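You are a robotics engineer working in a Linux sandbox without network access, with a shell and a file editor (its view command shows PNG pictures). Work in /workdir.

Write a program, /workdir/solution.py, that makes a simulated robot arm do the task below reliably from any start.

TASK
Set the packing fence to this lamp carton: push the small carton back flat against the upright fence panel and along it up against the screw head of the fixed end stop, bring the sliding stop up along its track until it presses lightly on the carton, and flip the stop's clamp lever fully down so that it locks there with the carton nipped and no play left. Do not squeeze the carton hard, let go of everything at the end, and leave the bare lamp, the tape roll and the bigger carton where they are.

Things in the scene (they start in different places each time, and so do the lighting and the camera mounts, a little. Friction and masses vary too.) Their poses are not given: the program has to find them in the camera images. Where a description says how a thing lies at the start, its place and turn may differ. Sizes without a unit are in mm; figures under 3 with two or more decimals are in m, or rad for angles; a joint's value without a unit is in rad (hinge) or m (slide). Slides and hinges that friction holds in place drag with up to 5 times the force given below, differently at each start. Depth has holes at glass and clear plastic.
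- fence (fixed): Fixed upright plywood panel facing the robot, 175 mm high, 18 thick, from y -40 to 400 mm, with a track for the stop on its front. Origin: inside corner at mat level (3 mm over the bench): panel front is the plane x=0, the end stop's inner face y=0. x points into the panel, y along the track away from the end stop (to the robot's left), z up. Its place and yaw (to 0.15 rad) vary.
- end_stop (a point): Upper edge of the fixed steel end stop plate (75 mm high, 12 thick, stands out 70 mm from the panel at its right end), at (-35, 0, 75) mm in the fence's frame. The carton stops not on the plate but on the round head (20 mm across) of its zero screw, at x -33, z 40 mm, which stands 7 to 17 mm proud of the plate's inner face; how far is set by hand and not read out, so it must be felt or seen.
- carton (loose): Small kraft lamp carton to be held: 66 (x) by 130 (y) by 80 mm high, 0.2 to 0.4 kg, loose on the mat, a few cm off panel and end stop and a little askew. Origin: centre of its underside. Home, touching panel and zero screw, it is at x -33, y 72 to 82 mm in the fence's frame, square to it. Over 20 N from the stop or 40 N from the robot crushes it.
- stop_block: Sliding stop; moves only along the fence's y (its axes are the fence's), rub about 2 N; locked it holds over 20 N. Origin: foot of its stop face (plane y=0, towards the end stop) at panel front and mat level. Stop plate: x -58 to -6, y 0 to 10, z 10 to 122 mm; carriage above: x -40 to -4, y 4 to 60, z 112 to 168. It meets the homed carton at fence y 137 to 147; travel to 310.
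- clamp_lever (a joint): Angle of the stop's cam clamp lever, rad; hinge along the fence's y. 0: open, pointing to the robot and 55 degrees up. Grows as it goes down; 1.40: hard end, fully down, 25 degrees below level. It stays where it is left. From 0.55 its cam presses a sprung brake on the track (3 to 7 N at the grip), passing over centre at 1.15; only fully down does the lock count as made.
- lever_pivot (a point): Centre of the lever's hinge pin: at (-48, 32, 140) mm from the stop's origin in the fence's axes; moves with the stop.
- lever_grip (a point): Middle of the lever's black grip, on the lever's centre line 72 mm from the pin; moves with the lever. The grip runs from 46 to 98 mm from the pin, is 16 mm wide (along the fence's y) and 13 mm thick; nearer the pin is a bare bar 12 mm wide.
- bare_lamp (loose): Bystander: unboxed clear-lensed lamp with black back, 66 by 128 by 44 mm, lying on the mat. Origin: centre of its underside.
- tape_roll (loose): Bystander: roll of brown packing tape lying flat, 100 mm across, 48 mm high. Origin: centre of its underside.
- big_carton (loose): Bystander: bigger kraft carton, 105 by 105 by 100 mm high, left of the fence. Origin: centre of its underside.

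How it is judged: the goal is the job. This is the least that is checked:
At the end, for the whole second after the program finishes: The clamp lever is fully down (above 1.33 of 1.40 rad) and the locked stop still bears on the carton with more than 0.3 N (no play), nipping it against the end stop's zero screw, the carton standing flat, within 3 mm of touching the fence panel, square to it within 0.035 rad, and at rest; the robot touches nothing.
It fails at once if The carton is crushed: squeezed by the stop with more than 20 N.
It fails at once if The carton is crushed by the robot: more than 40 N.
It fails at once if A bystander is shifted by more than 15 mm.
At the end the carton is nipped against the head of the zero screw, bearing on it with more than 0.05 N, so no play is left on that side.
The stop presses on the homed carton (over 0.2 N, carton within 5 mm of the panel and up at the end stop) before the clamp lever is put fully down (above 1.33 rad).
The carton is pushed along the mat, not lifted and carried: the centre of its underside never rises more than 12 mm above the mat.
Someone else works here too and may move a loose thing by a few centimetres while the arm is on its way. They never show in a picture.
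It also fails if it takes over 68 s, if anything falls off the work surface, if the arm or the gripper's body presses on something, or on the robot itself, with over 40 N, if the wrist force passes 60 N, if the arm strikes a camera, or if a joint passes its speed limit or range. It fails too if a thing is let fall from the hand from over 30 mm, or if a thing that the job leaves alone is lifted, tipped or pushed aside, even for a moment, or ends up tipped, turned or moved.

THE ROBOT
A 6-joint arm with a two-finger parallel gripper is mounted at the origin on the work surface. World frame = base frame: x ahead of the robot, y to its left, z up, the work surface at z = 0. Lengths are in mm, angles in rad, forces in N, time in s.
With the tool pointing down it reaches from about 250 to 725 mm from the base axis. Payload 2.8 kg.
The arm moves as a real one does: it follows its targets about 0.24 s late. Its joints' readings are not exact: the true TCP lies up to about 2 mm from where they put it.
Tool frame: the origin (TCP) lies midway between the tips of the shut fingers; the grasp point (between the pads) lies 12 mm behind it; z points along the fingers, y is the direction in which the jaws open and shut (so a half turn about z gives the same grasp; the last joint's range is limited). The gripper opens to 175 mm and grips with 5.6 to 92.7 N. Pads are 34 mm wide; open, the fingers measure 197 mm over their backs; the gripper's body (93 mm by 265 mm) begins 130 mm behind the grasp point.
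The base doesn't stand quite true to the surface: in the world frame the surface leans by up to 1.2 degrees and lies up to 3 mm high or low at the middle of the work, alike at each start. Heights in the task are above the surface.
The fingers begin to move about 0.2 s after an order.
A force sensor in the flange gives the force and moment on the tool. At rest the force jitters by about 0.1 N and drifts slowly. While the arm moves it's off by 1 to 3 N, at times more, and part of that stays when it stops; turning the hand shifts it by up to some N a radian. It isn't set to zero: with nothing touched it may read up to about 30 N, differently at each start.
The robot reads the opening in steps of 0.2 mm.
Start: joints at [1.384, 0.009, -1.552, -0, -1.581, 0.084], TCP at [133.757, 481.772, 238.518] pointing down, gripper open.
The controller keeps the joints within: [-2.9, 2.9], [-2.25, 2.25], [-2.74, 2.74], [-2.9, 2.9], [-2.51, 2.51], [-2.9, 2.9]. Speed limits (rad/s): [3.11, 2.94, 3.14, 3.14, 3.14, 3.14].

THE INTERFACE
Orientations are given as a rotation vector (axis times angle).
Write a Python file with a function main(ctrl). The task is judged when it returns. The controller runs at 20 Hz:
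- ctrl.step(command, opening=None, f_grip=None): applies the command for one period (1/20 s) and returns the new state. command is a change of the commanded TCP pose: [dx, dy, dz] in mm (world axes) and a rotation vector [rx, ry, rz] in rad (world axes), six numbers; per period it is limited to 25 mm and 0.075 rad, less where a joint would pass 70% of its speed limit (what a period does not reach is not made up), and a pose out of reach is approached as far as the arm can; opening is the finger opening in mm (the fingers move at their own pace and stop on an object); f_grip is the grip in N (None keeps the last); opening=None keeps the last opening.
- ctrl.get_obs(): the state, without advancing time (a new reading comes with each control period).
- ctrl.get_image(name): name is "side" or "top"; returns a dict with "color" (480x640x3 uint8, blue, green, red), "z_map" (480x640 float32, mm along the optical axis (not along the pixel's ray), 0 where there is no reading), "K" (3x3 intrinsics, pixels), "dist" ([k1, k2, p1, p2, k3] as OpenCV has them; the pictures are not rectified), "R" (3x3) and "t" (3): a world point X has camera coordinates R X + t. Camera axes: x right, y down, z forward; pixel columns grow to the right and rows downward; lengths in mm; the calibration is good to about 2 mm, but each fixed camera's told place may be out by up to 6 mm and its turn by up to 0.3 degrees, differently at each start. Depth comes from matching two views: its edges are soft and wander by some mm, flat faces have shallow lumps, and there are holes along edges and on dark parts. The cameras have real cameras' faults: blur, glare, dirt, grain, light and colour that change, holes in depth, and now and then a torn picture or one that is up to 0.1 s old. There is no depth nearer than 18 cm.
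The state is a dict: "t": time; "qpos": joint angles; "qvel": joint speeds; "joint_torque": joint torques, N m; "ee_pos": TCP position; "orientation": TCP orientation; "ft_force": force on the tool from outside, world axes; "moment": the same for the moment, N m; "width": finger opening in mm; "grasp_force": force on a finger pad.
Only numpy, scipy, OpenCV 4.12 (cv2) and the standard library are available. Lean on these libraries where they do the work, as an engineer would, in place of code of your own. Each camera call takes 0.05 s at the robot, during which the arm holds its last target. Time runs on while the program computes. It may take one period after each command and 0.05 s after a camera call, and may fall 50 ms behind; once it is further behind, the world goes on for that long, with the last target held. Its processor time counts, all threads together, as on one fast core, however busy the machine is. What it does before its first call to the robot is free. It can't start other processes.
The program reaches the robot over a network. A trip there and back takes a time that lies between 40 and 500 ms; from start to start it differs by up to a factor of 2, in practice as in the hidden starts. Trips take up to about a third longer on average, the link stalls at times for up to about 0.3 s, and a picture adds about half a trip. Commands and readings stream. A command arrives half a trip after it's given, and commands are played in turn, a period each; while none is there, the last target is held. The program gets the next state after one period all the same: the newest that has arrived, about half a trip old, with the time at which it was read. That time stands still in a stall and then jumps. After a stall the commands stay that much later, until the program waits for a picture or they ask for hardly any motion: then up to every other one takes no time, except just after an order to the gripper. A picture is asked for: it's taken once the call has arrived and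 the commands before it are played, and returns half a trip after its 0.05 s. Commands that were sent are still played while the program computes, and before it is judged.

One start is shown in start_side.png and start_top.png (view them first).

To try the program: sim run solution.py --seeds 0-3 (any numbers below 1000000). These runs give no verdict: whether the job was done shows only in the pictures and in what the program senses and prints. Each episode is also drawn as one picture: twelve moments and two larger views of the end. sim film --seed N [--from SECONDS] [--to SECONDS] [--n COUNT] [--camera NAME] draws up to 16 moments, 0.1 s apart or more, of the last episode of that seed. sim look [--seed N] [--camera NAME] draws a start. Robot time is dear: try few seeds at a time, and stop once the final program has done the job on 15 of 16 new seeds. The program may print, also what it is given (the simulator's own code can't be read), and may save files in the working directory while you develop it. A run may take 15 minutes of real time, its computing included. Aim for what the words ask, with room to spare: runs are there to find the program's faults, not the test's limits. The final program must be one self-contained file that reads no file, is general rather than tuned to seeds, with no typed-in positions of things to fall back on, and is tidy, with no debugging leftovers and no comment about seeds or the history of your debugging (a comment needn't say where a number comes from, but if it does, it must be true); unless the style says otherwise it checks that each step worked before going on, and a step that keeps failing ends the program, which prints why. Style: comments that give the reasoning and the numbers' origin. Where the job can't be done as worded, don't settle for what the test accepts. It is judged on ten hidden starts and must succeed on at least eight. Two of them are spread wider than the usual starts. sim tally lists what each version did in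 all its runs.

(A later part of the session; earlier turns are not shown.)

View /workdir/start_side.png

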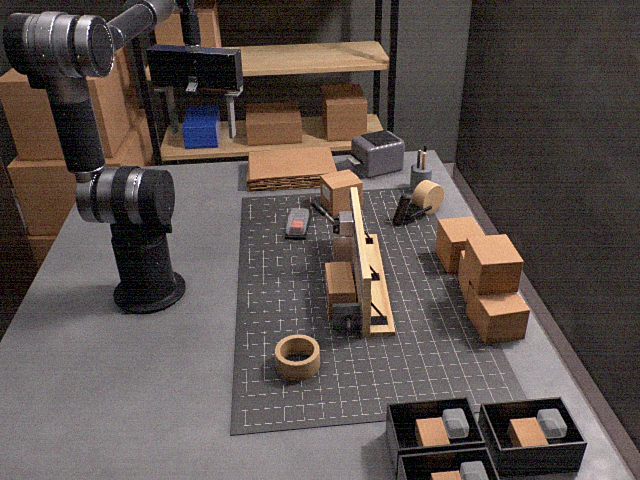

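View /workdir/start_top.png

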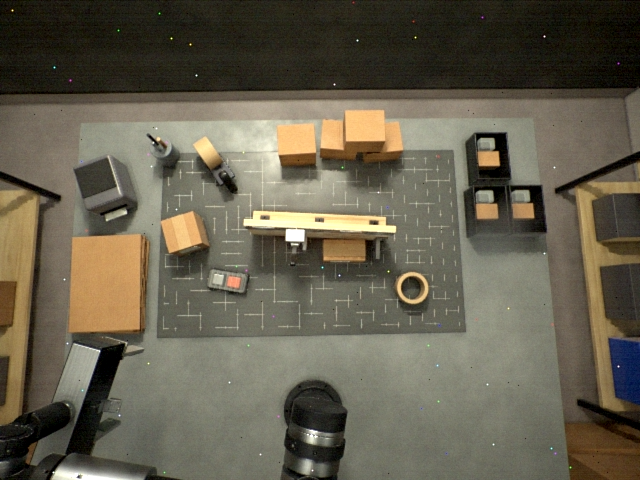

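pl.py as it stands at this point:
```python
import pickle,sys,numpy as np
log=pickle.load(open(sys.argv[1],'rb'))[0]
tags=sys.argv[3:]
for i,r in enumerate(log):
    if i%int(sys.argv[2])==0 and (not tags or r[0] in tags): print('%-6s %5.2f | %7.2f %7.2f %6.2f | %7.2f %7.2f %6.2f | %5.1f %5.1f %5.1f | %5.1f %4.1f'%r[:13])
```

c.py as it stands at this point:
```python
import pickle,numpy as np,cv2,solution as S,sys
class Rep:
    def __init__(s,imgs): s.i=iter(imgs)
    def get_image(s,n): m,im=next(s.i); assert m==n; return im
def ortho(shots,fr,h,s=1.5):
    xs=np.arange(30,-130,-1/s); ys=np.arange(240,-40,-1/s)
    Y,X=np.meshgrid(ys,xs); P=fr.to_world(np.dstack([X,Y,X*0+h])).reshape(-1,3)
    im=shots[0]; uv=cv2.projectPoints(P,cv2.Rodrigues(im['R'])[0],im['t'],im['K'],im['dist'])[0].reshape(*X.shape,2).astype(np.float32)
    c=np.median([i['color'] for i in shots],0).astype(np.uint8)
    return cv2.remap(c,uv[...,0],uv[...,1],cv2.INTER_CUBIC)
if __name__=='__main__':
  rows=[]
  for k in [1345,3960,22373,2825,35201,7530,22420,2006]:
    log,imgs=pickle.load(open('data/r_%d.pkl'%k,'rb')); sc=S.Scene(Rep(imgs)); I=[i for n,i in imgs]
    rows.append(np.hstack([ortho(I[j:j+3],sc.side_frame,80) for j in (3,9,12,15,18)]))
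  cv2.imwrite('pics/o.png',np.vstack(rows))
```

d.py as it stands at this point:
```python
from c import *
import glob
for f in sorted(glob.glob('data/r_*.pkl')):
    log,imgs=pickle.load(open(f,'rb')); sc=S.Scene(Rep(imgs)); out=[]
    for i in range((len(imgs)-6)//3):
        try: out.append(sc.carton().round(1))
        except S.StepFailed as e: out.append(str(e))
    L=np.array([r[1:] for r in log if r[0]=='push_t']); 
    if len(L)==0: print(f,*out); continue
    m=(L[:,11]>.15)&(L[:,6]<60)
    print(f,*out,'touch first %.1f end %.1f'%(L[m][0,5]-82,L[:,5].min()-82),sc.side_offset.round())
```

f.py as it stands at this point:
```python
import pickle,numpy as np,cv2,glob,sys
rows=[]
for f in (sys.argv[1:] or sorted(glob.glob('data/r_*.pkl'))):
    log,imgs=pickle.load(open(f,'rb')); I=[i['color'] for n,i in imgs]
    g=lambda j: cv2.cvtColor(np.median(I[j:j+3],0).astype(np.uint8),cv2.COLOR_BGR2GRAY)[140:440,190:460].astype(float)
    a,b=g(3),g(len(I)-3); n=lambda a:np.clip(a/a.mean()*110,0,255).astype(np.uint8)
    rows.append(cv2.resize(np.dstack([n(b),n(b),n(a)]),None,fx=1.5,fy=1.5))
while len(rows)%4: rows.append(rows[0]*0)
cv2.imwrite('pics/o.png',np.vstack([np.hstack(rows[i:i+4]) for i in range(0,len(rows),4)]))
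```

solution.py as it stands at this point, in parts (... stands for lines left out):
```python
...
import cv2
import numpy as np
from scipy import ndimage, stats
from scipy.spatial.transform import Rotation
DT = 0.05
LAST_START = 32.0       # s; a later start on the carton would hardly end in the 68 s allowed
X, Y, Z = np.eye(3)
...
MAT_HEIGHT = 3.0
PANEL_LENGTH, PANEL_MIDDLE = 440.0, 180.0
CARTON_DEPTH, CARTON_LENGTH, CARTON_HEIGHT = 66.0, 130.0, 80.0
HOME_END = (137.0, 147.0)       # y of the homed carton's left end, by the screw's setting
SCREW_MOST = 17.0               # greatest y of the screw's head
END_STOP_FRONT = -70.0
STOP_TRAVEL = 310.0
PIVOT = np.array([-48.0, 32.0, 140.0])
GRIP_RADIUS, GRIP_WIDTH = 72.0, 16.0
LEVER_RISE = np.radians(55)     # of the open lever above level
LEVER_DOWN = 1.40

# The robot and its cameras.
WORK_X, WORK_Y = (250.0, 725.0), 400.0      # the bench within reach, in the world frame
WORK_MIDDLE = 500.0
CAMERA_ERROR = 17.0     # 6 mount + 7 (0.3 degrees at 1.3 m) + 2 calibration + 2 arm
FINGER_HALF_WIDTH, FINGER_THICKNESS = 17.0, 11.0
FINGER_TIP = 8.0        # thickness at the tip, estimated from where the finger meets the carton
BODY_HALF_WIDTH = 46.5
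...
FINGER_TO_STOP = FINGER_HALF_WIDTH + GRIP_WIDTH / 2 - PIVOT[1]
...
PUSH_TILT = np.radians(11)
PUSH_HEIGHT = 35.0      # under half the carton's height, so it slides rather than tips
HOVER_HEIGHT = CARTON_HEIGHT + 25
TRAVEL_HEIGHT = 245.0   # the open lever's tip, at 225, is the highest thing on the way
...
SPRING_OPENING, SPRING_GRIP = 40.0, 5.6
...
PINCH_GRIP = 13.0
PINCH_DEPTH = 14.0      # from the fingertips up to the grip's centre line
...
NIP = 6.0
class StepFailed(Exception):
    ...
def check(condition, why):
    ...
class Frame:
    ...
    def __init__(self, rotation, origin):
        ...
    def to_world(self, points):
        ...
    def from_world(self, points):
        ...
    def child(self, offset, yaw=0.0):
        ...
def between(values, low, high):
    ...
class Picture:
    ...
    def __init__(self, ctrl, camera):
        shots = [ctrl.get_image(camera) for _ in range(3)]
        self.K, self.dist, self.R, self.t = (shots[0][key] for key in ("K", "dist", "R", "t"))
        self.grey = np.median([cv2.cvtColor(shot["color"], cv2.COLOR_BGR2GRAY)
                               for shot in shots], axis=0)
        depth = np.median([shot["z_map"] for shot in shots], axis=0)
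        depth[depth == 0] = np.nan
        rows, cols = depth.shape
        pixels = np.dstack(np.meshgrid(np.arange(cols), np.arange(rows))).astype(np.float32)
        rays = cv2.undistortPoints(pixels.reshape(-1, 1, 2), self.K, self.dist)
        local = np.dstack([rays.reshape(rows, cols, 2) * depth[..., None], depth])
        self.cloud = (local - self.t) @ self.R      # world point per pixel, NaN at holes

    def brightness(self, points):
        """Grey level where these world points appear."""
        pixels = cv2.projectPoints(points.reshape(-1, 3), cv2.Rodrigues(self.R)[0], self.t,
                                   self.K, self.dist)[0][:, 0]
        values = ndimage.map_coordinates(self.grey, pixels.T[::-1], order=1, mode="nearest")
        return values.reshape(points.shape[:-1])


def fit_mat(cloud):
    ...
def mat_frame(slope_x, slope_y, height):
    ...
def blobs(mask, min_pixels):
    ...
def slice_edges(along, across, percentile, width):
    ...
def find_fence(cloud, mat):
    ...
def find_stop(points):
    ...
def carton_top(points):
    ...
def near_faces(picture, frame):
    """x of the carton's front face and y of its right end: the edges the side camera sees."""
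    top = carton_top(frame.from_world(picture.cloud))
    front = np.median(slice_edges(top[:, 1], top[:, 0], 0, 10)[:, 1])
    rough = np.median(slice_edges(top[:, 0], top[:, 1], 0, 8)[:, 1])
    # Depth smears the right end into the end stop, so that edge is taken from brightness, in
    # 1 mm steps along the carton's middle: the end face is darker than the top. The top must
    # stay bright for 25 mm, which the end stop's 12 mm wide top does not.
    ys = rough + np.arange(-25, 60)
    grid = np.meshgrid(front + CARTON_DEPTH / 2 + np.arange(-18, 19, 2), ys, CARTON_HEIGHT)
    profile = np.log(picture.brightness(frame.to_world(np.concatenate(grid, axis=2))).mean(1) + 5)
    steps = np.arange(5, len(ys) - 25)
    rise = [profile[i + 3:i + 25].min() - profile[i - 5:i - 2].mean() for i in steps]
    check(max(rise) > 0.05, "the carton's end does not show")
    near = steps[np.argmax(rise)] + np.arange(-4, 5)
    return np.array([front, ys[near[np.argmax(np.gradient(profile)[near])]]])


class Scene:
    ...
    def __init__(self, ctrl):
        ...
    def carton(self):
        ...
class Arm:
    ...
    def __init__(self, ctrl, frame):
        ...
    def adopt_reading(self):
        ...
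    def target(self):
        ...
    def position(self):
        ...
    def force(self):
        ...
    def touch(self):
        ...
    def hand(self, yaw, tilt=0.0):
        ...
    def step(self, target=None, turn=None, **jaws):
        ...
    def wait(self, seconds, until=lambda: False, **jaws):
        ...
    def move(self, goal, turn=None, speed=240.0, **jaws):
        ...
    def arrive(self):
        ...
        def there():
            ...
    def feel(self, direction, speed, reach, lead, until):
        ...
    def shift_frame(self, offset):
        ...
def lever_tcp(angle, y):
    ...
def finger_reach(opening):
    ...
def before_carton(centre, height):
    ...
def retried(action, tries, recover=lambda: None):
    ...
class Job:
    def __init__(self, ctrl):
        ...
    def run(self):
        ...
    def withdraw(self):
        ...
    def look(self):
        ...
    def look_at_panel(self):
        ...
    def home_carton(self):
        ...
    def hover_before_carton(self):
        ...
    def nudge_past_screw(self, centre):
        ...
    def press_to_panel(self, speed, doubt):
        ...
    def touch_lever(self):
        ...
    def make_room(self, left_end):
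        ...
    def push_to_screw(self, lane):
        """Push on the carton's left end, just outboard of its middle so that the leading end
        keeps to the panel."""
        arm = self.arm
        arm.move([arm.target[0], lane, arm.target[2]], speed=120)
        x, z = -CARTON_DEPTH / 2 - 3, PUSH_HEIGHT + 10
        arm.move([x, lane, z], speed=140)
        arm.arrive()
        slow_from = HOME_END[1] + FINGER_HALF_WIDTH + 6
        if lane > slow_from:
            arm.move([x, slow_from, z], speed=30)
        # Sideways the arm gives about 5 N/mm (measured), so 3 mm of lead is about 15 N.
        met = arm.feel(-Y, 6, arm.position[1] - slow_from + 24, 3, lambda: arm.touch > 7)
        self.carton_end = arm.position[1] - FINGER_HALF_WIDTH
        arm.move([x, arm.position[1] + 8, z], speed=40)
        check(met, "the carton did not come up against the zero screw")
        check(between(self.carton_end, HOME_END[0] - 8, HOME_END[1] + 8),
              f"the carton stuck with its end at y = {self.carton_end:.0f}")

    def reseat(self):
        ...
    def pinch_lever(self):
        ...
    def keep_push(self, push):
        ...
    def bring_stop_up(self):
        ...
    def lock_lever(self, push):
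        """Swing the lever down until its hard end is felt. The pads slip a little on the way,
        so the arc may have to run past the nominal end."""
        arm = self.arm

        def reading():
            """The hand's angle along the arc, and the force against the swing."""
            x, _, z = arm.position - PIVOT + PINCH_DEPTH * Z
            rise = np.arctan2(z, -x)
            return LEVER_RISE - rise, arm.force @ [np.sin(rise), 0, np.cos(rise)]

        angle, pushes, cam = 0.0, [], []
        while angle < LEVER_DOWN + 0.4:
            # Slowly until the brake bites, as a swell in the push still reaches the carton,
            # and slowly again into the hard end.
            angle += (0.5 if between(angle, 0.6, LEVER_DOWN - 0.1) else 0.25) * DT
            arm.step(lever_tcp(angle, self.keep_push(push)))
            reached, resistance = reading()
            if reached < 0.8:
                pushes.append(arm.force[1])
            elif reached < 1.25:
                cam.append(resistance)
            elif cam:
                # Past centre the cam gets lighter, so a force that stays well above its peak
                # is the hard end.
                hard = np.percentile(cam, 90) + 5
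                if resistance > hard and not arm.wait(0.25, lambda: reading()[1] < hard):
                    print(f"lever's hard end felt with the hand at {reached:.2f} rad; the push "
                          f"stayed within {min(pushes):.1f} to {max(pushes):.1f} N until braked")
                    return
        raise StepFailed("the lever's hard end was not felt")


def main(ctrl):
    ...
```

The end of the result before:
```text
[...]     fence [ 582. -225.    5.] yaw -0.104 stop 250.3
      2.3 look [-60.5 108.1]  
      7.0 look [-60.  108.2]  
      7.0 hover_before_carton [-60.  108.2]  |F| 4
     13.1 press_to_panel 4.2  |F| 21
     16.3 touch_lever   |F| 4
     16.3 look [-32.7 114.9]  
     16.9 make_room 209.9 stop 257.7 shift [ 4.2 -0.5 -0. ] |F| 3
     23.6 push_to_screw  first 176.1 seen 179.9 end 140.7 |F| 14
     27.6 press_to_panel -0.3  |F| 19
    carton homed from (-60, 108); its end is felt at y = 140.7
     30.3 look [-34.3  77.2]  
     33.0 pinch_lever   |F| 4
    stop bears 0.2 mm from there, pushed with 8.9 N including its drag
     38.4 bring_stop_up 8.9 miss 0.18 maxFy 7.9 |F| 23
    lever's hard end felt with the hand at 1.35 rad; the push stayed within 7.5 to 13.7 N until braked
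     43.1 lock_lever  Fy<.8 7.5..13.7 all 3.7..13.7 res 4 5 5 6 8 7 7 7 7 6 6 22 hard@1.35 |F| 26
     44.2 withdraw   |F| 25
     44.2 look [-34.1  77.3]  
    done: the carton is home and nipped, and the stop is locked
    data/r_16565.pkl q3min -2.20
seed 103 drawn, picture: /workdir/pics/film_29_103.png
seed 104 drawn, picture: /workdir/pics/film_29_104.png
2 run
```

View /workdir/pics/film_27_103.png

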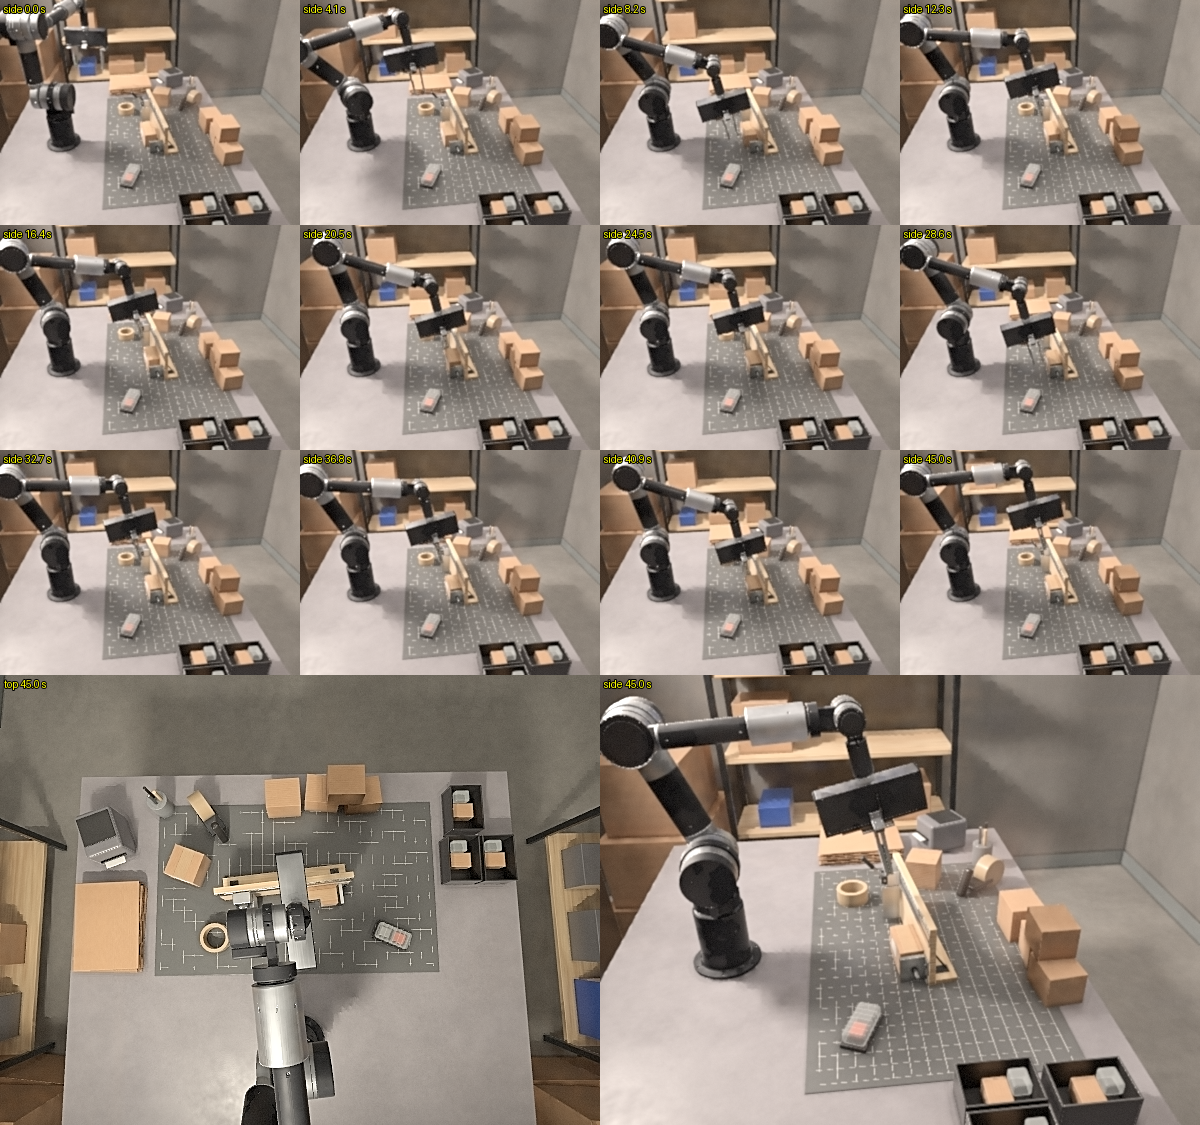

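```bash
cd /workdir; python3 pl.py data/r_3623.pkl 5 push_t | sed -n 12,42p; python3 - <<'E'
from c import *
log,imgs=pickle.load(open('data/r_16565.pkl','rb')); sc=S.Scene(Rep(imgs[6:])); I=[i for n,i in imgs]
cv2.imwrite('pics/o.png',np.hstack([ortho(I[j:j+3],sc.side_frame,80) for j in (3,9,15,18,21)]))
E
```

View /workdir/pics/o.png

```text
push_t 18.04 |  -36.00  183.64  45.00 |  -35.94  196.01  45.16 |   0.5  -0.1   0.4 |   0.4  0.0
push_t 18.15 |  -36.00  174.11  45.00 |  -36.17  192.28  44.95 |  -0.3   0.1  -0.2 |   0.4  0.0
push_t 18.55 |  -36.00  170.00  45.00 |  -36.99  180.17  44.33 |   0.2   1.3   1.6 |   0.4  0.5
push_t 18.79 |  -36.00  170.00  45.00 |  -36.43  174.90  44.71 |  -0.2   0.9   0.0 |   0.4  0.4
push_t 19.04 |  -36.00  169.10  45.00 |  -36.03  170.67  45.10 |  -0.9   0.9  -0.8 |   0.4  0.4
push_t 19.29 |  -36.00  167.60  45.00 |  -35.91  169.64  45.20 |  -0.8   1.4   0.3 |   0.4  0.4
push_t 19.55 |  -36.00  166.10  45.00 |  -35.90  168.09  45.22 |  -1.2   1.1  -0.1 |   0.4  0.4
push_t 19.79 |  -36.00  164.60  45.00 |  -35.89  166.62  45.23 |  -0.4   0.8  -0.3 |   0.4  0.5
push_t 20.04 |  -36.00  163.10  45.00 |  -35.86  165.11  45.26 |  -0.8   0.9  -0.1 |   0.4  0.5
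push_t 20.29 |  -36.00  161.60  45.00 |  -35.87  163.60  45.24 |  -0.9   0.5  -0.5 |   0.4  0.5
push_t 20.54 |  -36.00  160.10  45.00 |  -35.86  162.11  45.24 |  -0.8   1.2   0.0 |   0.4  0.5
push_t 20.79 |  -36.00  158.60  45.00 |  -35.86  160.61  45.25 |  -0.5   1.7  -0.1 |   0.4  0.5
push_t 21.04 |  -36.00  157.10  45.00 |  -35.85  159.10  45.24 |  -0.8   1.4   0.6 |   0.4  0.5
push_t 21.28 |  -36.00  155.60  45.00 |  -35.85  157.65  45.23 |  -0.5   1.4   0.3 |   0.4  0.5
push_t 21.55 |  -36.00  154.10  45.00 |  -35.82  156.05  45.25 |  -0.6   1.5  -0.4 |   0.4  0.5
push_t 21.78 |  -36.00  152.60  45.00 |  -35.83  154.64  45.24 |  -0.9   0.9  -0.1 |   0.4  0.5
push_t 22.04 |  -36.00  151.10  45.00 |  -35.81  153.09  45.25 |  -1.3   1.3  -0.0 |   0.4  0.5
push_t 22.29 |  -36.00  149.60  45.00 |  -35.81  151.60  45.25 |  -1.6   1.4   0.5 |   0.4  0.5
push_t 22.53 |  -36.00  148.10  45.00 |  -35.81  150.15  45.24 |  -1.1   1.1  -0.0 |   0.4  0.5
push_t 22.80 |  -36.00  146.60  45.00 |  -35.77  148.54  45.26 |  -0.5   1.5   0.2 |   0.4  0.5
push_t 23.04 |  -36.00  145.10  45.00 |  -35.78  147.09  45.25 |  -0.9   1.8   0.1 |   0.4  0.5
push_t 23.29 |  -36.00  144.64  45.00 |  -35.80  145.53  45.27 |  -0.2   1.2  -0.6 |   0.4  0.4
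push_t 23.54 |  -36.00  153.83  45.00 |  -35.83  144.53  45.28 |   0.5   0.6  -0.8 |   0.4  0.3
push_t 35.21 |  -82.00  274.83 170.00 |  -82.37  281.70 170.12 |  -0.7  -2.4   0.4 |   0.4  1.0
push_t 35.46 |  -82.00  240.88 170.00 |  -81.18  279.26 170.29 |  -0.3   0.3  -1.2 |   0.4  0.0
push_t 35.70 |  -82.00  198.19 170.00 |  -80.11  254.58 170.84 |  -0.4  -0.1   0.9 |   0.4  0.0
push_t 35.96 |  -82.00  168.61 170.00 |  -79.32  213.35 171.16 |   0.7  -0.9  -1.0 |   0.4  0.0
push_t 36.22 |  -79.21  165.35 162.41 |  -80.24  177.59 170.47 |  -0.3  -0.7  -0.4 |   0.4  0.0
push_t 36.47 |  -65.81  165.35 126.00 |  -79.06  166.99 167.86 |  -0.2   0.4   1.6 |   0.4  0.0
push_t 36.71 |  -48.96  165.35  80.22 |  -69.64  166.06 139.61 |   1.0   0.6  -0.4 |   0.4  0.0
push_t 36.96 |  -37.29  165.35  48.50 |  -54.28  165.93  96.96 |   0.1  -0.2  -0.9 |   0.4  0.0
```

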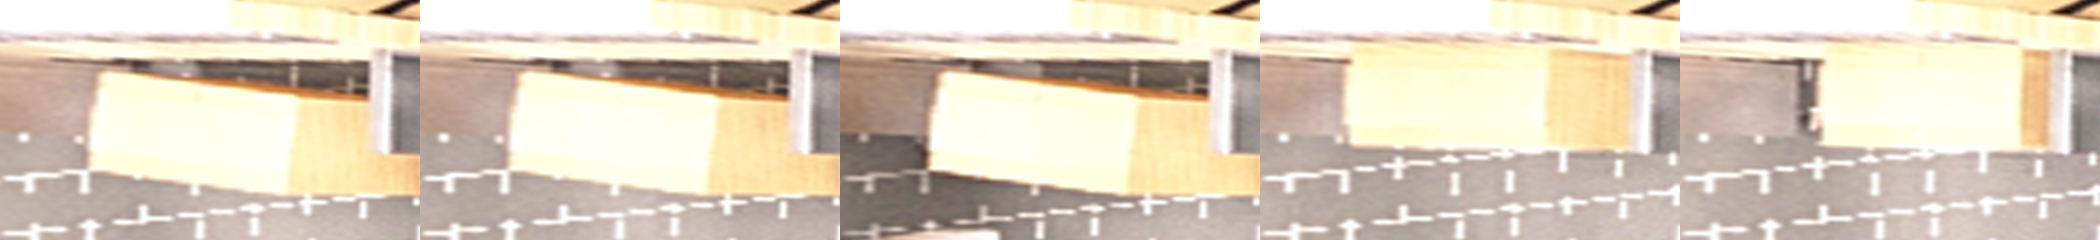

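```bash
cd /workdir; python3 pl.py data/r_3623.pkl 1 touch_ | awk '$2>13.7 && $2<14.6';  cat > g.py <<'E'
from c import *
import glob
for f in sorted(glob.glob('data/r_*.pkl')):
    try: log,imgs=pickle.load(open(f,'rb'))
    except Exception: continue
    if '16565' in f: imgs=imgs[6:]
    sc=S.Scene(Rep(imgs)); print(f,'stop %.1f'%sc.stop)
    for j in range(3,len(imgs),3):
        p=S.Picture(Rep(imgs[j:]),'side'); fr=sc.side_frame
        top=S.carton_top(fr.from_world(p.cloud)); front=np.median(S.slice_edges(top[:,1],top[:,0],0,10)[:,1]); rough=np.median(S.slice_edges(top[:,0],top[:,1],0,8)[:,1])
        ys=rough+np.arange(-25,60); g=np.concatenate(np.meshgrid(front+33+np.arange(-18,19,2),ys,80),2); o=''
        for ch in (None,0):
            if ch is not None: p.grey=np.median([i['color'][...,ch] for n,i in imgs[j:j+3]],0)
            pr=np.log(p.brightness(fr.to_world(g)).mean(1)+5); st=np.arange(5,60); r=np.array([pr[i+3:i+25].min()-pr[i-5:i-2].mean() for i in st]); k=r.argmax()
            o+=' %+3d:%.2f/%.2f'%(st[k]-25,r[k],r[abs(st-st[k])>10].max())
        print('   [%3.0f'%rough,o,end=']')
    print()
E
python3 g.py
```

```text
touch_ 13.72 |  -82.00  252.67 170.00 |  -81.97  245.36 170.20 |  -0.4  -1.0   0.1 |   0.4  0.0
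touch_ 13.78 |  -82.00  253.92 170.00 |  -81.98  246.34 170.21 |  -0.4  -0.9  -0.5 |   0.4  0.0
touch_ 13.81 |  -82.00  255.17 170.00 |  -82.00  247.06 170.19 |  -0.3  -0.8  -0.5 |   0.4  0.0
touch_ 13.85 |  -82.00  256.42 170.00 |  -82.02  248.02 170.20 |  -0.1  -0.8  -0.0 |   0.4  0.0
touch_ 13.92 |  -82.00  257.67 170.00 |  -82.04  249.59 170.18 |  -0.6  -0.6  -0.8 |   0.4  0.0
touch_ 13.97 |  -82.00  258.92 170.00 |  -82.09  250.81 170.17 |  -0.8   0.6  -0.5 |   0.4  0.0
touch_ 14.02 |  -82.00  260.17 170.00 |  -82.11  252.01 170.17 |  -0.7  -0.2  -0.8 |   0.4  0.0
touch_ 14.07 |  -82.00  261.42 170.00 |  -82.13  253.43 170.17 |  -0.6  -0.3  -0.5 |   0.4  0.0
touch_ 14.11 |  -82.00  262.67 170.00 |  -82.14  254.25 170.17 |  -0.6  -0.5  -0.6 |   0.4  0.0
touch_ 14.18 |  -82.00  263.92 170.00 |  -82.17  255.87 170.17 |  -0.4  -0.4  -1.0 |   0.4  0.0
touch_ 14.22 |  -82.00  265.17 170.00 |  -82.20  256.89 170.15 |  -0.2  -0.1  -0.5 |   0.4  0.0
touch_ 14.27 |  -82.00  266.42 170.00 |  -82.22  258.12 170.16 |  -0.6  -0.4  -0.1 |   0.4  0.0
touch_ 14.32 |  -82.00  267.67 170.00 |  -82.25  259.34 170.15 |  -0.3   0.5   0.4 |   0.4  0.0
touch_ 14.32 |  -82.00  268.92 170.00 |  -82.25  259.34 170.15 |  -0.3   0.5   0.4 |   0.4  0.0
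touch_ 14.42 |  -82.00  269.34 170.00 |  -82.30  261.78 170.15 |   0.2  -0.1  -0.4 |   0.4  0.7
data/r_10094.pkl stop 208.7
   [ 44   +1:0.80/-0.00  +1:1.10/-0.00]   [ 44   +1:0.79/-0.00  +1:1.10/-0.00]   [ 43   +3:0.92/0.00  +3:1.23/0.01]   [ 42   +2:0.63/0.06  +2:0.86/0.08]
data/r_1345.pkl stop 248.4
   [ 50   +3:0.89/-0.02  +3:1.07/-0.02]   [ 49   +3:0.89/-0.03  +3:1.16/-0.03]   [ 51   +2:0.89/-0.04  +2:1.21/-0.06]   [ 49   -1:0.66/-0.01  -1:0.92/-0.00]   [  1   +9:1.06/0.00  +9:1.62/-0.01]   [  1   +9:1.03/-0.01  +9:1.38/-0.00]
data/r_16565.pkl stop 250.3
   [ 48   -3:0.07/0.01  -3:0.23/0.01]   [ 47   -2:0.07/0.00  -2:0.24/0.01]   [ 47   -2:0.07/0.00  -2:0.22/0.01]   [ 51   -2:0.08/-0.00  -2:0.28/-0.01]   [  3  +11:0.20/0.04 +11:0.46/0.00]   [  4   +9:0.16/0.01 +10:0.42/-0.00]
data/r_2006.pkl stop 246.3
   [ 53   +0:1.31/-0.00  -1:1.87/-0.01]   [ 52   +1:1.31/-0.00  +1:1.95/-0.02]   [ 53   +0:1.27/-0.02  +0:1.82/-0.03]   [ 55   -2:0.88/-0.02  -2:1.37/-0.04]   [  3  +12:1.34/0.02 +12:1.98/0.02]   [  4  +10:1.25/-0.00 +10:1.92/-0.01]
data/r_22420.pkl stop 219.0
   [ 33   +2:0.92/0.02  +2:1.19/0.00]   [ 32   +3:0.91/0.03  +3:1.18/0.00]   [ 34   +1:0.87/0.03  +1:1.14/0.00]   [ 35   -1:0.90/0.04  -1:1.17/0.02]   [  1  +12:1.10/0.00 +12:1.45/0.01]   [  2  +11:1.10/-0.02 +11:1.43/-0.03]
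data/r_2825.pkl stop 233.5
   [ 59   -1:0.66/0.02  -1:0.80/0.02]   [ 61   -3:0.71/0.03  -3:0.87/0.03]   [ 61   -4:0.53/0.04  -3:0.62/0.04]   [ 59   +0:0.52/0.02  +0:0.58/0.03]   [  2  +21:0.71/0.07 +21:0.77/0.01]   [  1  +22:0.69/0.07 +22:0.78/-0.01]
data/r_35201.pkl stop 229.1
   [ 22   -2:0.35/0.04  -2:0.47/0.03]   [ 22   -2:0.36/0.05  -2:0.48/0.03]   [ 23   -3:0.34/0.05  -3:0.46/0.03]   [ 23   +0:0.37/0.06  +0:0.50/0.05]   [  1   +0:0.62/0.00  +0:0.75/0.01]   [  0   +1:0.64/0.00  +1:0.78/0.01]
data/r_3623.pkl stop 258.9
   [ 37   +2:0.82/0.01  +2:1.14/0.02]   [ 38   +0:0.82/0.01  +0:1.16/0.02]   [ 38   +0:0.57/0.02  +0:0.81/0.02]   [ 39   +0:0.72/0.00  +0:1.05/0.00]   [  3   -4:1.04/0.01  -4:1.36/0.02]   [  1   -3:0.82/0.04  -3:1.06/0.05]   [  1   -2:0.98/0.01  -2:1.31/0.02]
data/r_3960.pkl stop 228.9
   [ 24   +0:0.52/0.00  +0:0.90/-0.01]   [ 24   +0:0.52/0.00  +0:0.89/-0.01]   [ 25   -1:0.52/-0.00  +0:0.90/-0.01]   [  9  +14:0.53/0.06 +14:0.91/0.03]   [  1   +6:0.62/-0.02  +6:0.86/-0.03]   [  2   +5:0.64/0.03  +6:0.87/0.05]
data/r_7530.pkl stop 215.7
   [ 32   +2:0.77/0.05  +2:0.88/0.03]   [ 33   +1:0.76/0.02  +1:0.88/0.02]   [ 33   +1:0.79/0.03  +1:0.93/0.02]   [ 30   +4:0.79/0.10  +4:0.92/0.04]   [  1  +21:0.78/0.06 +21:0.82/0.00]   [  3  +19:0.78/0.02 +19:0.80/0.01]
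```

```bash
cd /workdir; python3 - <<'E'
s=open('solution.py').read()
def rep(a,b):
    global s
    assert s.count(a)==1,a
    s=s.replace(a,b)
rep("""        self.grey = np.median([cv2.cvtColor(shot["color"], cv2.COLOR_BGR2GRAY)
                               for shot in shots], axis=0)
""","""        # On kraft board, blue is the last colour to burn out in glare.
        self.blue = np.median([shot["color"][..., 0] for shot in shots], axis=0)
""")
rep("Grey level where","Blue level where"); rep("map_coordinates(self.grey","map_coordinates(self.blue")
rep("rough + np.arange(-25, 60)","rough + np.arange(-18, 60)")
rep("""        slow_from = HOME_END[1] + FINGER_HALF_WIDTH + 6
""","""        # The frame's y still rests on where the stop was seen, which may be out by some mm. Too
        # early a stand means a jam; a late one can only be the screw, so that side is generous.
        earliest, latest = HOME_END[1] + 8, HOME_END[0] - 20
        slow_from = earliest + FINGER_HALF_WIDTH
""")
rep("""        met = arm.feel(-Y, 6, arm.position[1] - slow_from + 24, 3, lambda: arm.touch > 7)
""","""        reach = arm.position[1] - FINGER_HALF_WIDTH - latest
        met = arm.feel(-Y, 6, reach, 3, lambda: arm.touch > 7)
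""")
rep("""        check(between(self.carton_end, HOME_END[0] - 8, HOME_END[1] + 8),
              f"the carton stuck with its end at y = {self.carton_end:.0f}")
""","""        check(self.carton_end < earliest, f"the carton jammed at y = {self.carton_end:.0f}")
""")
a=s.index("            if reached < 0.8:"); b=s.index('        raise StepFailed("the lever\'s hard end')
s=s[:a]+'''            if reached < 0.8:       # the brake bites at 0.55; the lever may trail the hand
                pushes.append(arm.force[1])
                continue
            cam.append(resistance)
            if reached < LEVER_OVER_CENTRE or len(cam) < 10:
                continue
            # Past centre the cam gets lighter, so a force that jumps well above its level so
            # far, and stays there, is the hard end.
            hard = np.percentile(cam[:-5], 90) + 5
            if resistance > hard and not arm.wait(0.25, lambda: reading()[1] < hard):
                print(f"lever's hard end felt with the hand at {reached:.2f} rad; the push "
                      f"stayed within {min(pushes):.1f} to {max(pushes):.1f} N until braked")
                return
'''+s[b:]
rep("LEVER_DOWN = 1.40","LEVER_OVER_CENTRE, LEVER_DOWN = 1.15, 1.40")
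rep("""The pads slip a little on the way,
        so the arc may have to run past the nominal end.""","""The pads slip a little on the way,
        so the hand may get there before or after the nominal angle.""")
open('solution.py','w').write(s)
E
sed -i 's/p.grey/p.blue/' g.py; python3 d.py 2>&1 | head -12; sim run solution.py --seeds 103,104
```

```text
data/r_10094.pkl [-50.2 109.3] [-49.3 108.8] [-43.8 105.7] touch first 103.6 end 78.1 [31. 63.]
data/r_1345.pkl [-60.5 116.7] [-61.8 111.9] [-27.8 109.7] [-26.   72.4] [-30.3  72.5] touch first 113.3 end 75.6 [26. 62.]
Traceback (most recent call last):
  File "/workdir/d.py", line 6, in <module>
    try: out.append(sc.carton().round(1))
                    ~~~~~~~~~^^
  File "/workdir/solution.py", line 237, in carton
    return near_faces(Picture(self.ctrl, "side"), self.side_frame) + self.side_offset
                      ~~~~~~~^^^^^^^^^^^^^^^^^^^
  File "/workdir/solution.py", line 104, in __init__
    shots = [ctrl.get_image(camera) for _ in range(3)]
             ~~~~~~~~~~~~~~^^^^^^^^
seed 103: ran (47.35 s, 0.08 s of it while the program computed)
  peaks (forces smoothed over 0.04 s; joint_speed as a share of its limit): {'wrist_N': 24.28, 'joint_speed': 0.57}
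  printed:
    carton homed from (-51, 109); its end is felt at y = 126.8
    stop bears 0.7 mm from there, pushed with 8.8 N including its drag
    lever's hard end felt with the hand at 1.46 rad; the push stayed within 7.2 to 9.9 N until braked
    done: the carton is home and nipped, and the stop is locked
seed 104: ran (45.78 s, 0.07 s of it while the program computed)
  peaks (forces smoothed over 0.04 s; joint_speed as a share of its limit): {'wrist_N': 25.44, 'joint_speed': 0.52}
  printed:
    carton homed from (-57, 107); its end is felt at y = 137.1
    stop bears 0.2 mm from there, pushed with 8.9 N including its drag
    lever's hard end felt with the hand at 1.36 rad; the push stayed within 7.3 to 14.0 N until braked
    done: the carton is home and nipped, and the stop is locked
seed 103 drawn, picture: /workdir/pics/film_31_103.png
seed 104 drawn, picture: /workdir/pics/film_31_104.png
2 run
```

```bash
cd /workdir; sim run solution.py --seeds 200-207 | grep -v drawn
```

```text
seed 200: ran (46.95 s, 0.08 s of it while the program computed)
  peaks (forces smoothed over 0.04 s; joint_speed as a share of its limit): {'wrist_N': 25.07, 'joint_speed': 0.51}
  printed:
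    carton homed from (-56, 94); its end is felt at y = 136.3
    stop bears -0.2 mm from there, pushed with 8.0 N including its drag
    lever's hard end felt with the hand at 1.50 rad; the push stayed within 6.2 to 13.0 N until braked
    done: the carton is home and nipped, and the stop is locked
seed 201: ran (45.39 s, 0.1 s of it while the program computed)
  peaks (forces smoothed over 0.04 s; joint_speed as a share of its limit): {'wrist_N': 26.4, 'joint_speed': 0.52}
  printed:
    carton homed from (-53, 119); its end is felt at y = 139.1
    stop bears 0.4 mm from there, pushed with 7.9 N including its drag
    lever's hard end felt with the hand at 1.48 rad; the push stayed within 7.1 to 8.7 N until braked
    done: the carton is home and nipped, and the stop is locked
seed 202: ran (46.19 s, 0.16 s of it while the program computed)
  peaks (forces smoothed over 0.04 s; joint_speed as a share of its limit): {'wrist_N': 27.72, 'joint_speed': 0.54}
  printed:
    carton homed from (-49, 98); its end is felt at y = 139.1
    stop bears 0.4 mm from there, pushed with 8.6 N including its drag
    lever's hard end felt with the hand at 1.44 rad; the push stayed within 5.4 to 13.7 N until braked
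    done: the carton is home and nipped, and the stop is locked
seed 203: ran (46.18 s, 0.11 s of it while the program computed)
  peaks (forces smoothed over 0.04 s; joint_speed as a share of its limit): {'wrist_N': 27.16, 'joint_speed': 0.5}
  printed:
    carton homed from (-53, 114); its end is felt at y = 141.9
    stop bears 0.4 mm from there, pushed with 8.3 N including its drag
    lever's hard end felt with the hand at 1.39 rad; the push stayed within 6.5 to 13.4 N until braked
    done: the carton is home and nipped, and the stop is locked
seed 204: ran (47.06 s, 0.14 s of it while the program computed)
  peaks (forces smoothed over 0.04 s; joint_speed as a share of its limit): {'wrist_N': 27.28, 'joint_speed': 0.5}
  printed:
    carton homed from (-58, 120); its end is felt at y = 135.3
    stop bears 0.1 mm from there, pushed with 8.2 N including its drag
    lever's hard end felt with the hand at 1.50 rad; the push stayed within 6.8 to 12.7 N until braked
    done: the carton is home and nipped, and the stop is locked
seed 205: ran (45.81 s, 0.08 s of it while the program computed)
  peaks (forces smoothed over 0.04 s; joint_speed as a share of its limit): {'wrist_N': 27.41, 'joint_speed': 0.56}
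  printed:
    carton homed from (-60, 107); its end is felt at y = 138.1
    stop bears 0.2 mm from there, pushed with 8.3 N including its drag
    lever's hard end felt with the hand at 1.43 rad; the push stayed within 6.9 to 9.2 N until braked
    done: the carton is home and nipped, and the stop is locked
seed 206: ran (45.15 s, 0.09 s of it while the program computed)
  peaks (forces smoothed over 0.04 s; joint_speed as a share of its limit): {'wrist_N': 27.23, 'joint_speed': 0.56}
  printed:
    carton homed from (-48, 113); its end is felt at y = 137.0
    stop bears -0.2 mm from there, pushed with 8.5 N including its drag
    lever's hard end felt with the hand at 1.31 rad; the push stayed within 7.1 to 9.5 N until braked
    done: the carton is home and nipped, and the stop is locked
seed 207: ran (46.84 s, 0.08 s of it while the program computed)
  peaks (forces smoothed over 0.04 s; joint_speed as a share of its limit): {'wrist_N': 21.97, 'joint_speed': 0.53}
  printed:
    carton homed from (-55, 104); its end is felt at y = 132.0
    stop bears -0.5 mm from there, pushed with 8.3 N including its drag
    lever's hard end felt with the hand at 1.38 rad; the push stayed within 5.5 to 12.7 N until braked
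    done: the carton is home and nipped, and the stop is locked
8 run
```

```bash
cd /workdir; sim run solution.py --seeds 208-215 | grep -v drawn; python3 - <<'E'
import cv2,glob,numpy as np
T=[]
for s in range(200,216):
    im=cv2.imread(glob.glob('pics/film_*_%d.png'%s)[0])[675:,600:]
    t=cv2.resize(im[160:370,200:410],None,fx=2.3,fy=2.3,interpolation=cv2.INTER_CUBIC); cv2.putText(t,str(s),(5,25),0,.8,(0,255,255),2); T.append(t)
cv2.imwrite('pics/ends.png',np.vstack([np.hstack(T[i:i+4]) for i in range(0,16,4)]))
E
sim tally | tail -15
```

View /workdir/pics/ends.png

```text
seed 208: ran (45.7 s, 0.11 s of it while the program computed)
  peaks (forces smoothed over 0.04 s; joint_speed as a share of its limit): {'wrist_N': 25.41, 'joint_speed': 0.54}
  printed:
    carton homed from (-46, 103); its end is felt at y = 142.1
    stop bears 0.2 mm from there, pushed with 8.0 N including its drag
    lever's hard end felt with the hand at 1.49 rad; the push stayed within 6.2 to 9.1 N until braked
    done: the carton is home and nipped, and the stop is locked
seed 209: ran (46.02 s, 0.1 s of it while the program computed)
  peaks (forces smoothed over 0.04 s; joint_speed as a share of its limit): {'wrist_N': 27.26, 'joint_speed': 0.51}
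  printed:
    carton homed from (-47, 91); its end is felt at y = 140.7
    stop bears -0.7 mm from there, pushed with 8.3 N including its drag
    lever's hard end felt with the hand at 1.52 rad; the push stayed within 5.8 to 13.7 N until braked
    done: the carton is home and nipped, and the stop is locked
seed 210: ran (46.25 s, 0.09 s of it while the program computed)
  peaks (forces smoothed over 0.04 s; joint_speed as a share of its limit): {'wrist_N': 28.61, 'joint_speed': 0.57}
  printed:
    carton homed from (-51, 114); its end is felt at y = 140.4
    stop bears -0.8 mm from there, pushed with 7.6 N including its drag
    lever's hard end felt with the hand at 1.32 rad; the push stayed within 6.6 to 8.7 N until braked
    done: the carton is home and nipped, and the stop is locked
seed 211: ran (43.23 s, 0.25 s of it while the program computed)
  peaks (forces smoothed over 0.04 s; joint_speed as a share of its limit): {'wrist_N': 24.25, 'joint_speed': 0.51}
  printed:
    carton homed from (-54, 95); its end is felt at y = 145.8
    stop bears 0.2 mm from there, pushed with 8.4 N including its drag
    lever's hard end felt with the hand at 1.44 rad; the push stayed within 6.8 to 9.1 N until braked
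    done: the carton is home and nipped, and the stop is locked
seed 212: ran (45.28 s, 0.09 s of it while the program computed)
  peaks (forces smoothed over 0.04 s; joint_speed as a share of its limit): {'wrist_N': 25.64, 'joint_speed': 0.59}
  printed:
    carton homed from (-49, 102); its end is felt at y = 137.9
    stop bears -0.6 mm from there, pushed with 8.5 N including its drag
    lever's hard end felt with the hand at 1.36 rad; the push stayed within 8.1 to 10.3 N until braked
    done: the carton is home and nipped, and the stop is locked
seed 213: ran (44.4 s, 0.13 s of it while the program computed)
  peaks (forces smoothed over 0.04 s; joint_speed as a share of its limit): {'wrist_N': 26.65, 'joint_speed': 0.51}
  printed:
    carton homed from (-63, 101); its end is felt at y = 140.0
    stop bears 0.3 mm from there, pushed with 8.3 N including its drag
    lever's hard end felt with the hand at 1.45 rad; the push stayed within 5.8 to 14.1 N until braked
    done: the carton is home and nipped, and the stop is locked
seed 214: ran (44.76 s, 0.16 s of it while the program computed)
  peaks (forces smoothed over 0.04 s; joint_speed as a share of its limit): {'wrist_N': 28.86, 'joint_speed': 0.52}
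  printed:
    carton homed from (-65, 104); its end is felt at y = 141.8
    stop bears -1.1 mm from there, pushed with 8.4 N including its drag
    lever's hard end felt with the hand at 1.24 rad; the push stayed within 6.3 to 10.6 N until braked
    done: the carton is home and nipped, and the stop is locked
seed 215: ran (44.48 s, 0.07 s of it while the program computed)
  peaks (forces smoothed over 0.04 s; joint_speed as a share of its limit): {'wrist_N': 22.72, 'joint_speed': 0.54}
  printed:
    carton homed from (-55, 119); its end is felt at y = 141.9
    stop bears -0.3 mm from there, pushed with 8.0 N including its drag
    lever's hard end felt with the hand at 1.45 rad; the push stayed within 6.2 to 8.5 N until braked
    done: the carton is home and nipped, and the stop is locked
8 run
version 1, grab.py: 4 runs, on seeds 0-3; peak wrist force 0 N, highest fall 0 mm, largest shift of a thing to be left alone 0 mm
version 2, e1.py: 1 runs, on seeds 1; peak wrist force 29 N, highest fall 0 mm, largest shift of a thing to be left alone 0 mm
version 3, e2.py: 1 runs, on seeds 1; peak wrist force 25 N, highest fall 0 mm, largest shift of a thing to be left alone 0 mm
version 4, e3.py: 1 runs, on seeds 1; peak wrist force 30 N, highest fall 13 mm, largest shift of a thing to be left alone 0 mm
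version 5, dev.py: 9 runs, on seeds 0,2-9; peak wrist force 30 N, highest fall 0 mm, largest shift of a thing to be left alone 0 mm
version 6, probe.py: 1 runs, on seeds 0; peak wrist force 29 N, highest fall 0 mm, largest shift of a thing to be left alone 0 mm
version 7, moved.py: 2 runs, on seeds 6; peak wrist force 32 N, highest fall 0 mm, largest shift of a thing to be left alone 0 mm
version 8, solution.py: 8 runs, on seeds 100-107; peak wrist force 27 N, highest fall 0 mm, largest shift of a thing to be left alone 0 mm
version 9, dev.py: 2 runs, on seeds 103-104; peak wrist force 25 N, highest fall 0 mm, largest shift of a thing to be left alone 0 mm
version 10, solution.py as it stands: 18 runs, on seeds 103-104,200-215; peak wrist force 29 N, highest fall 0 mm, largest shift of a thing to be left alone 0 mm
```

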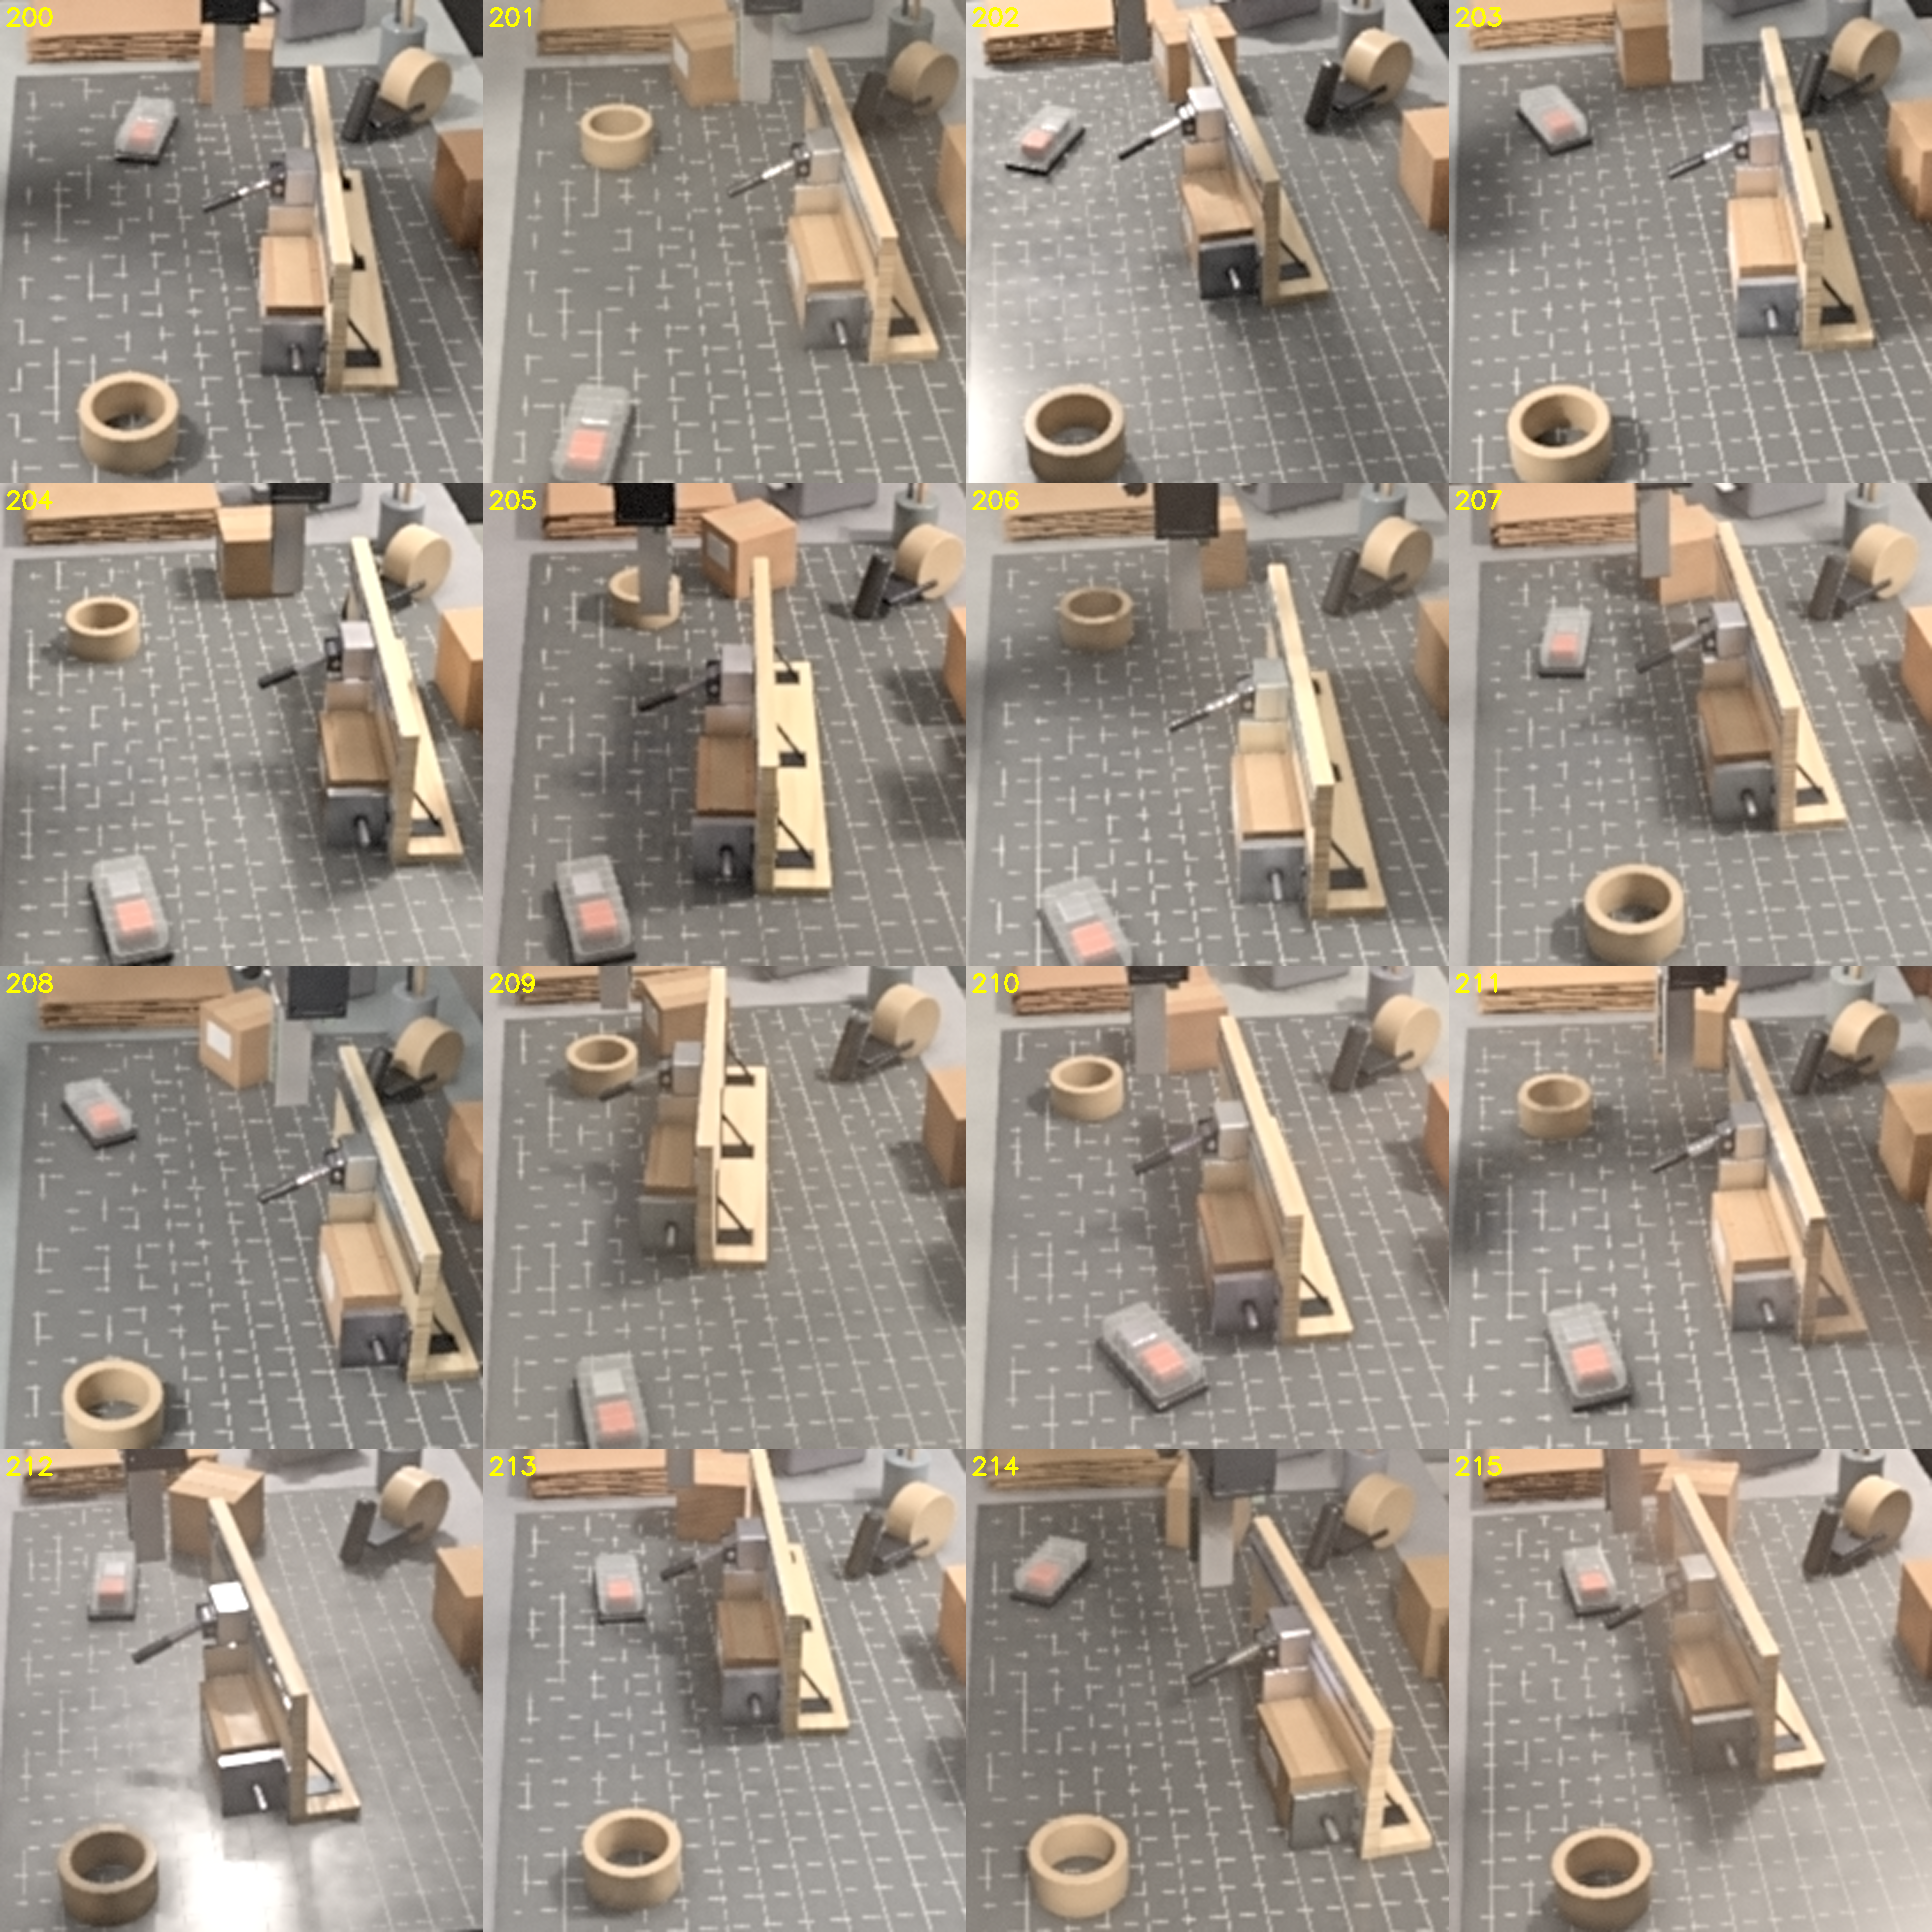

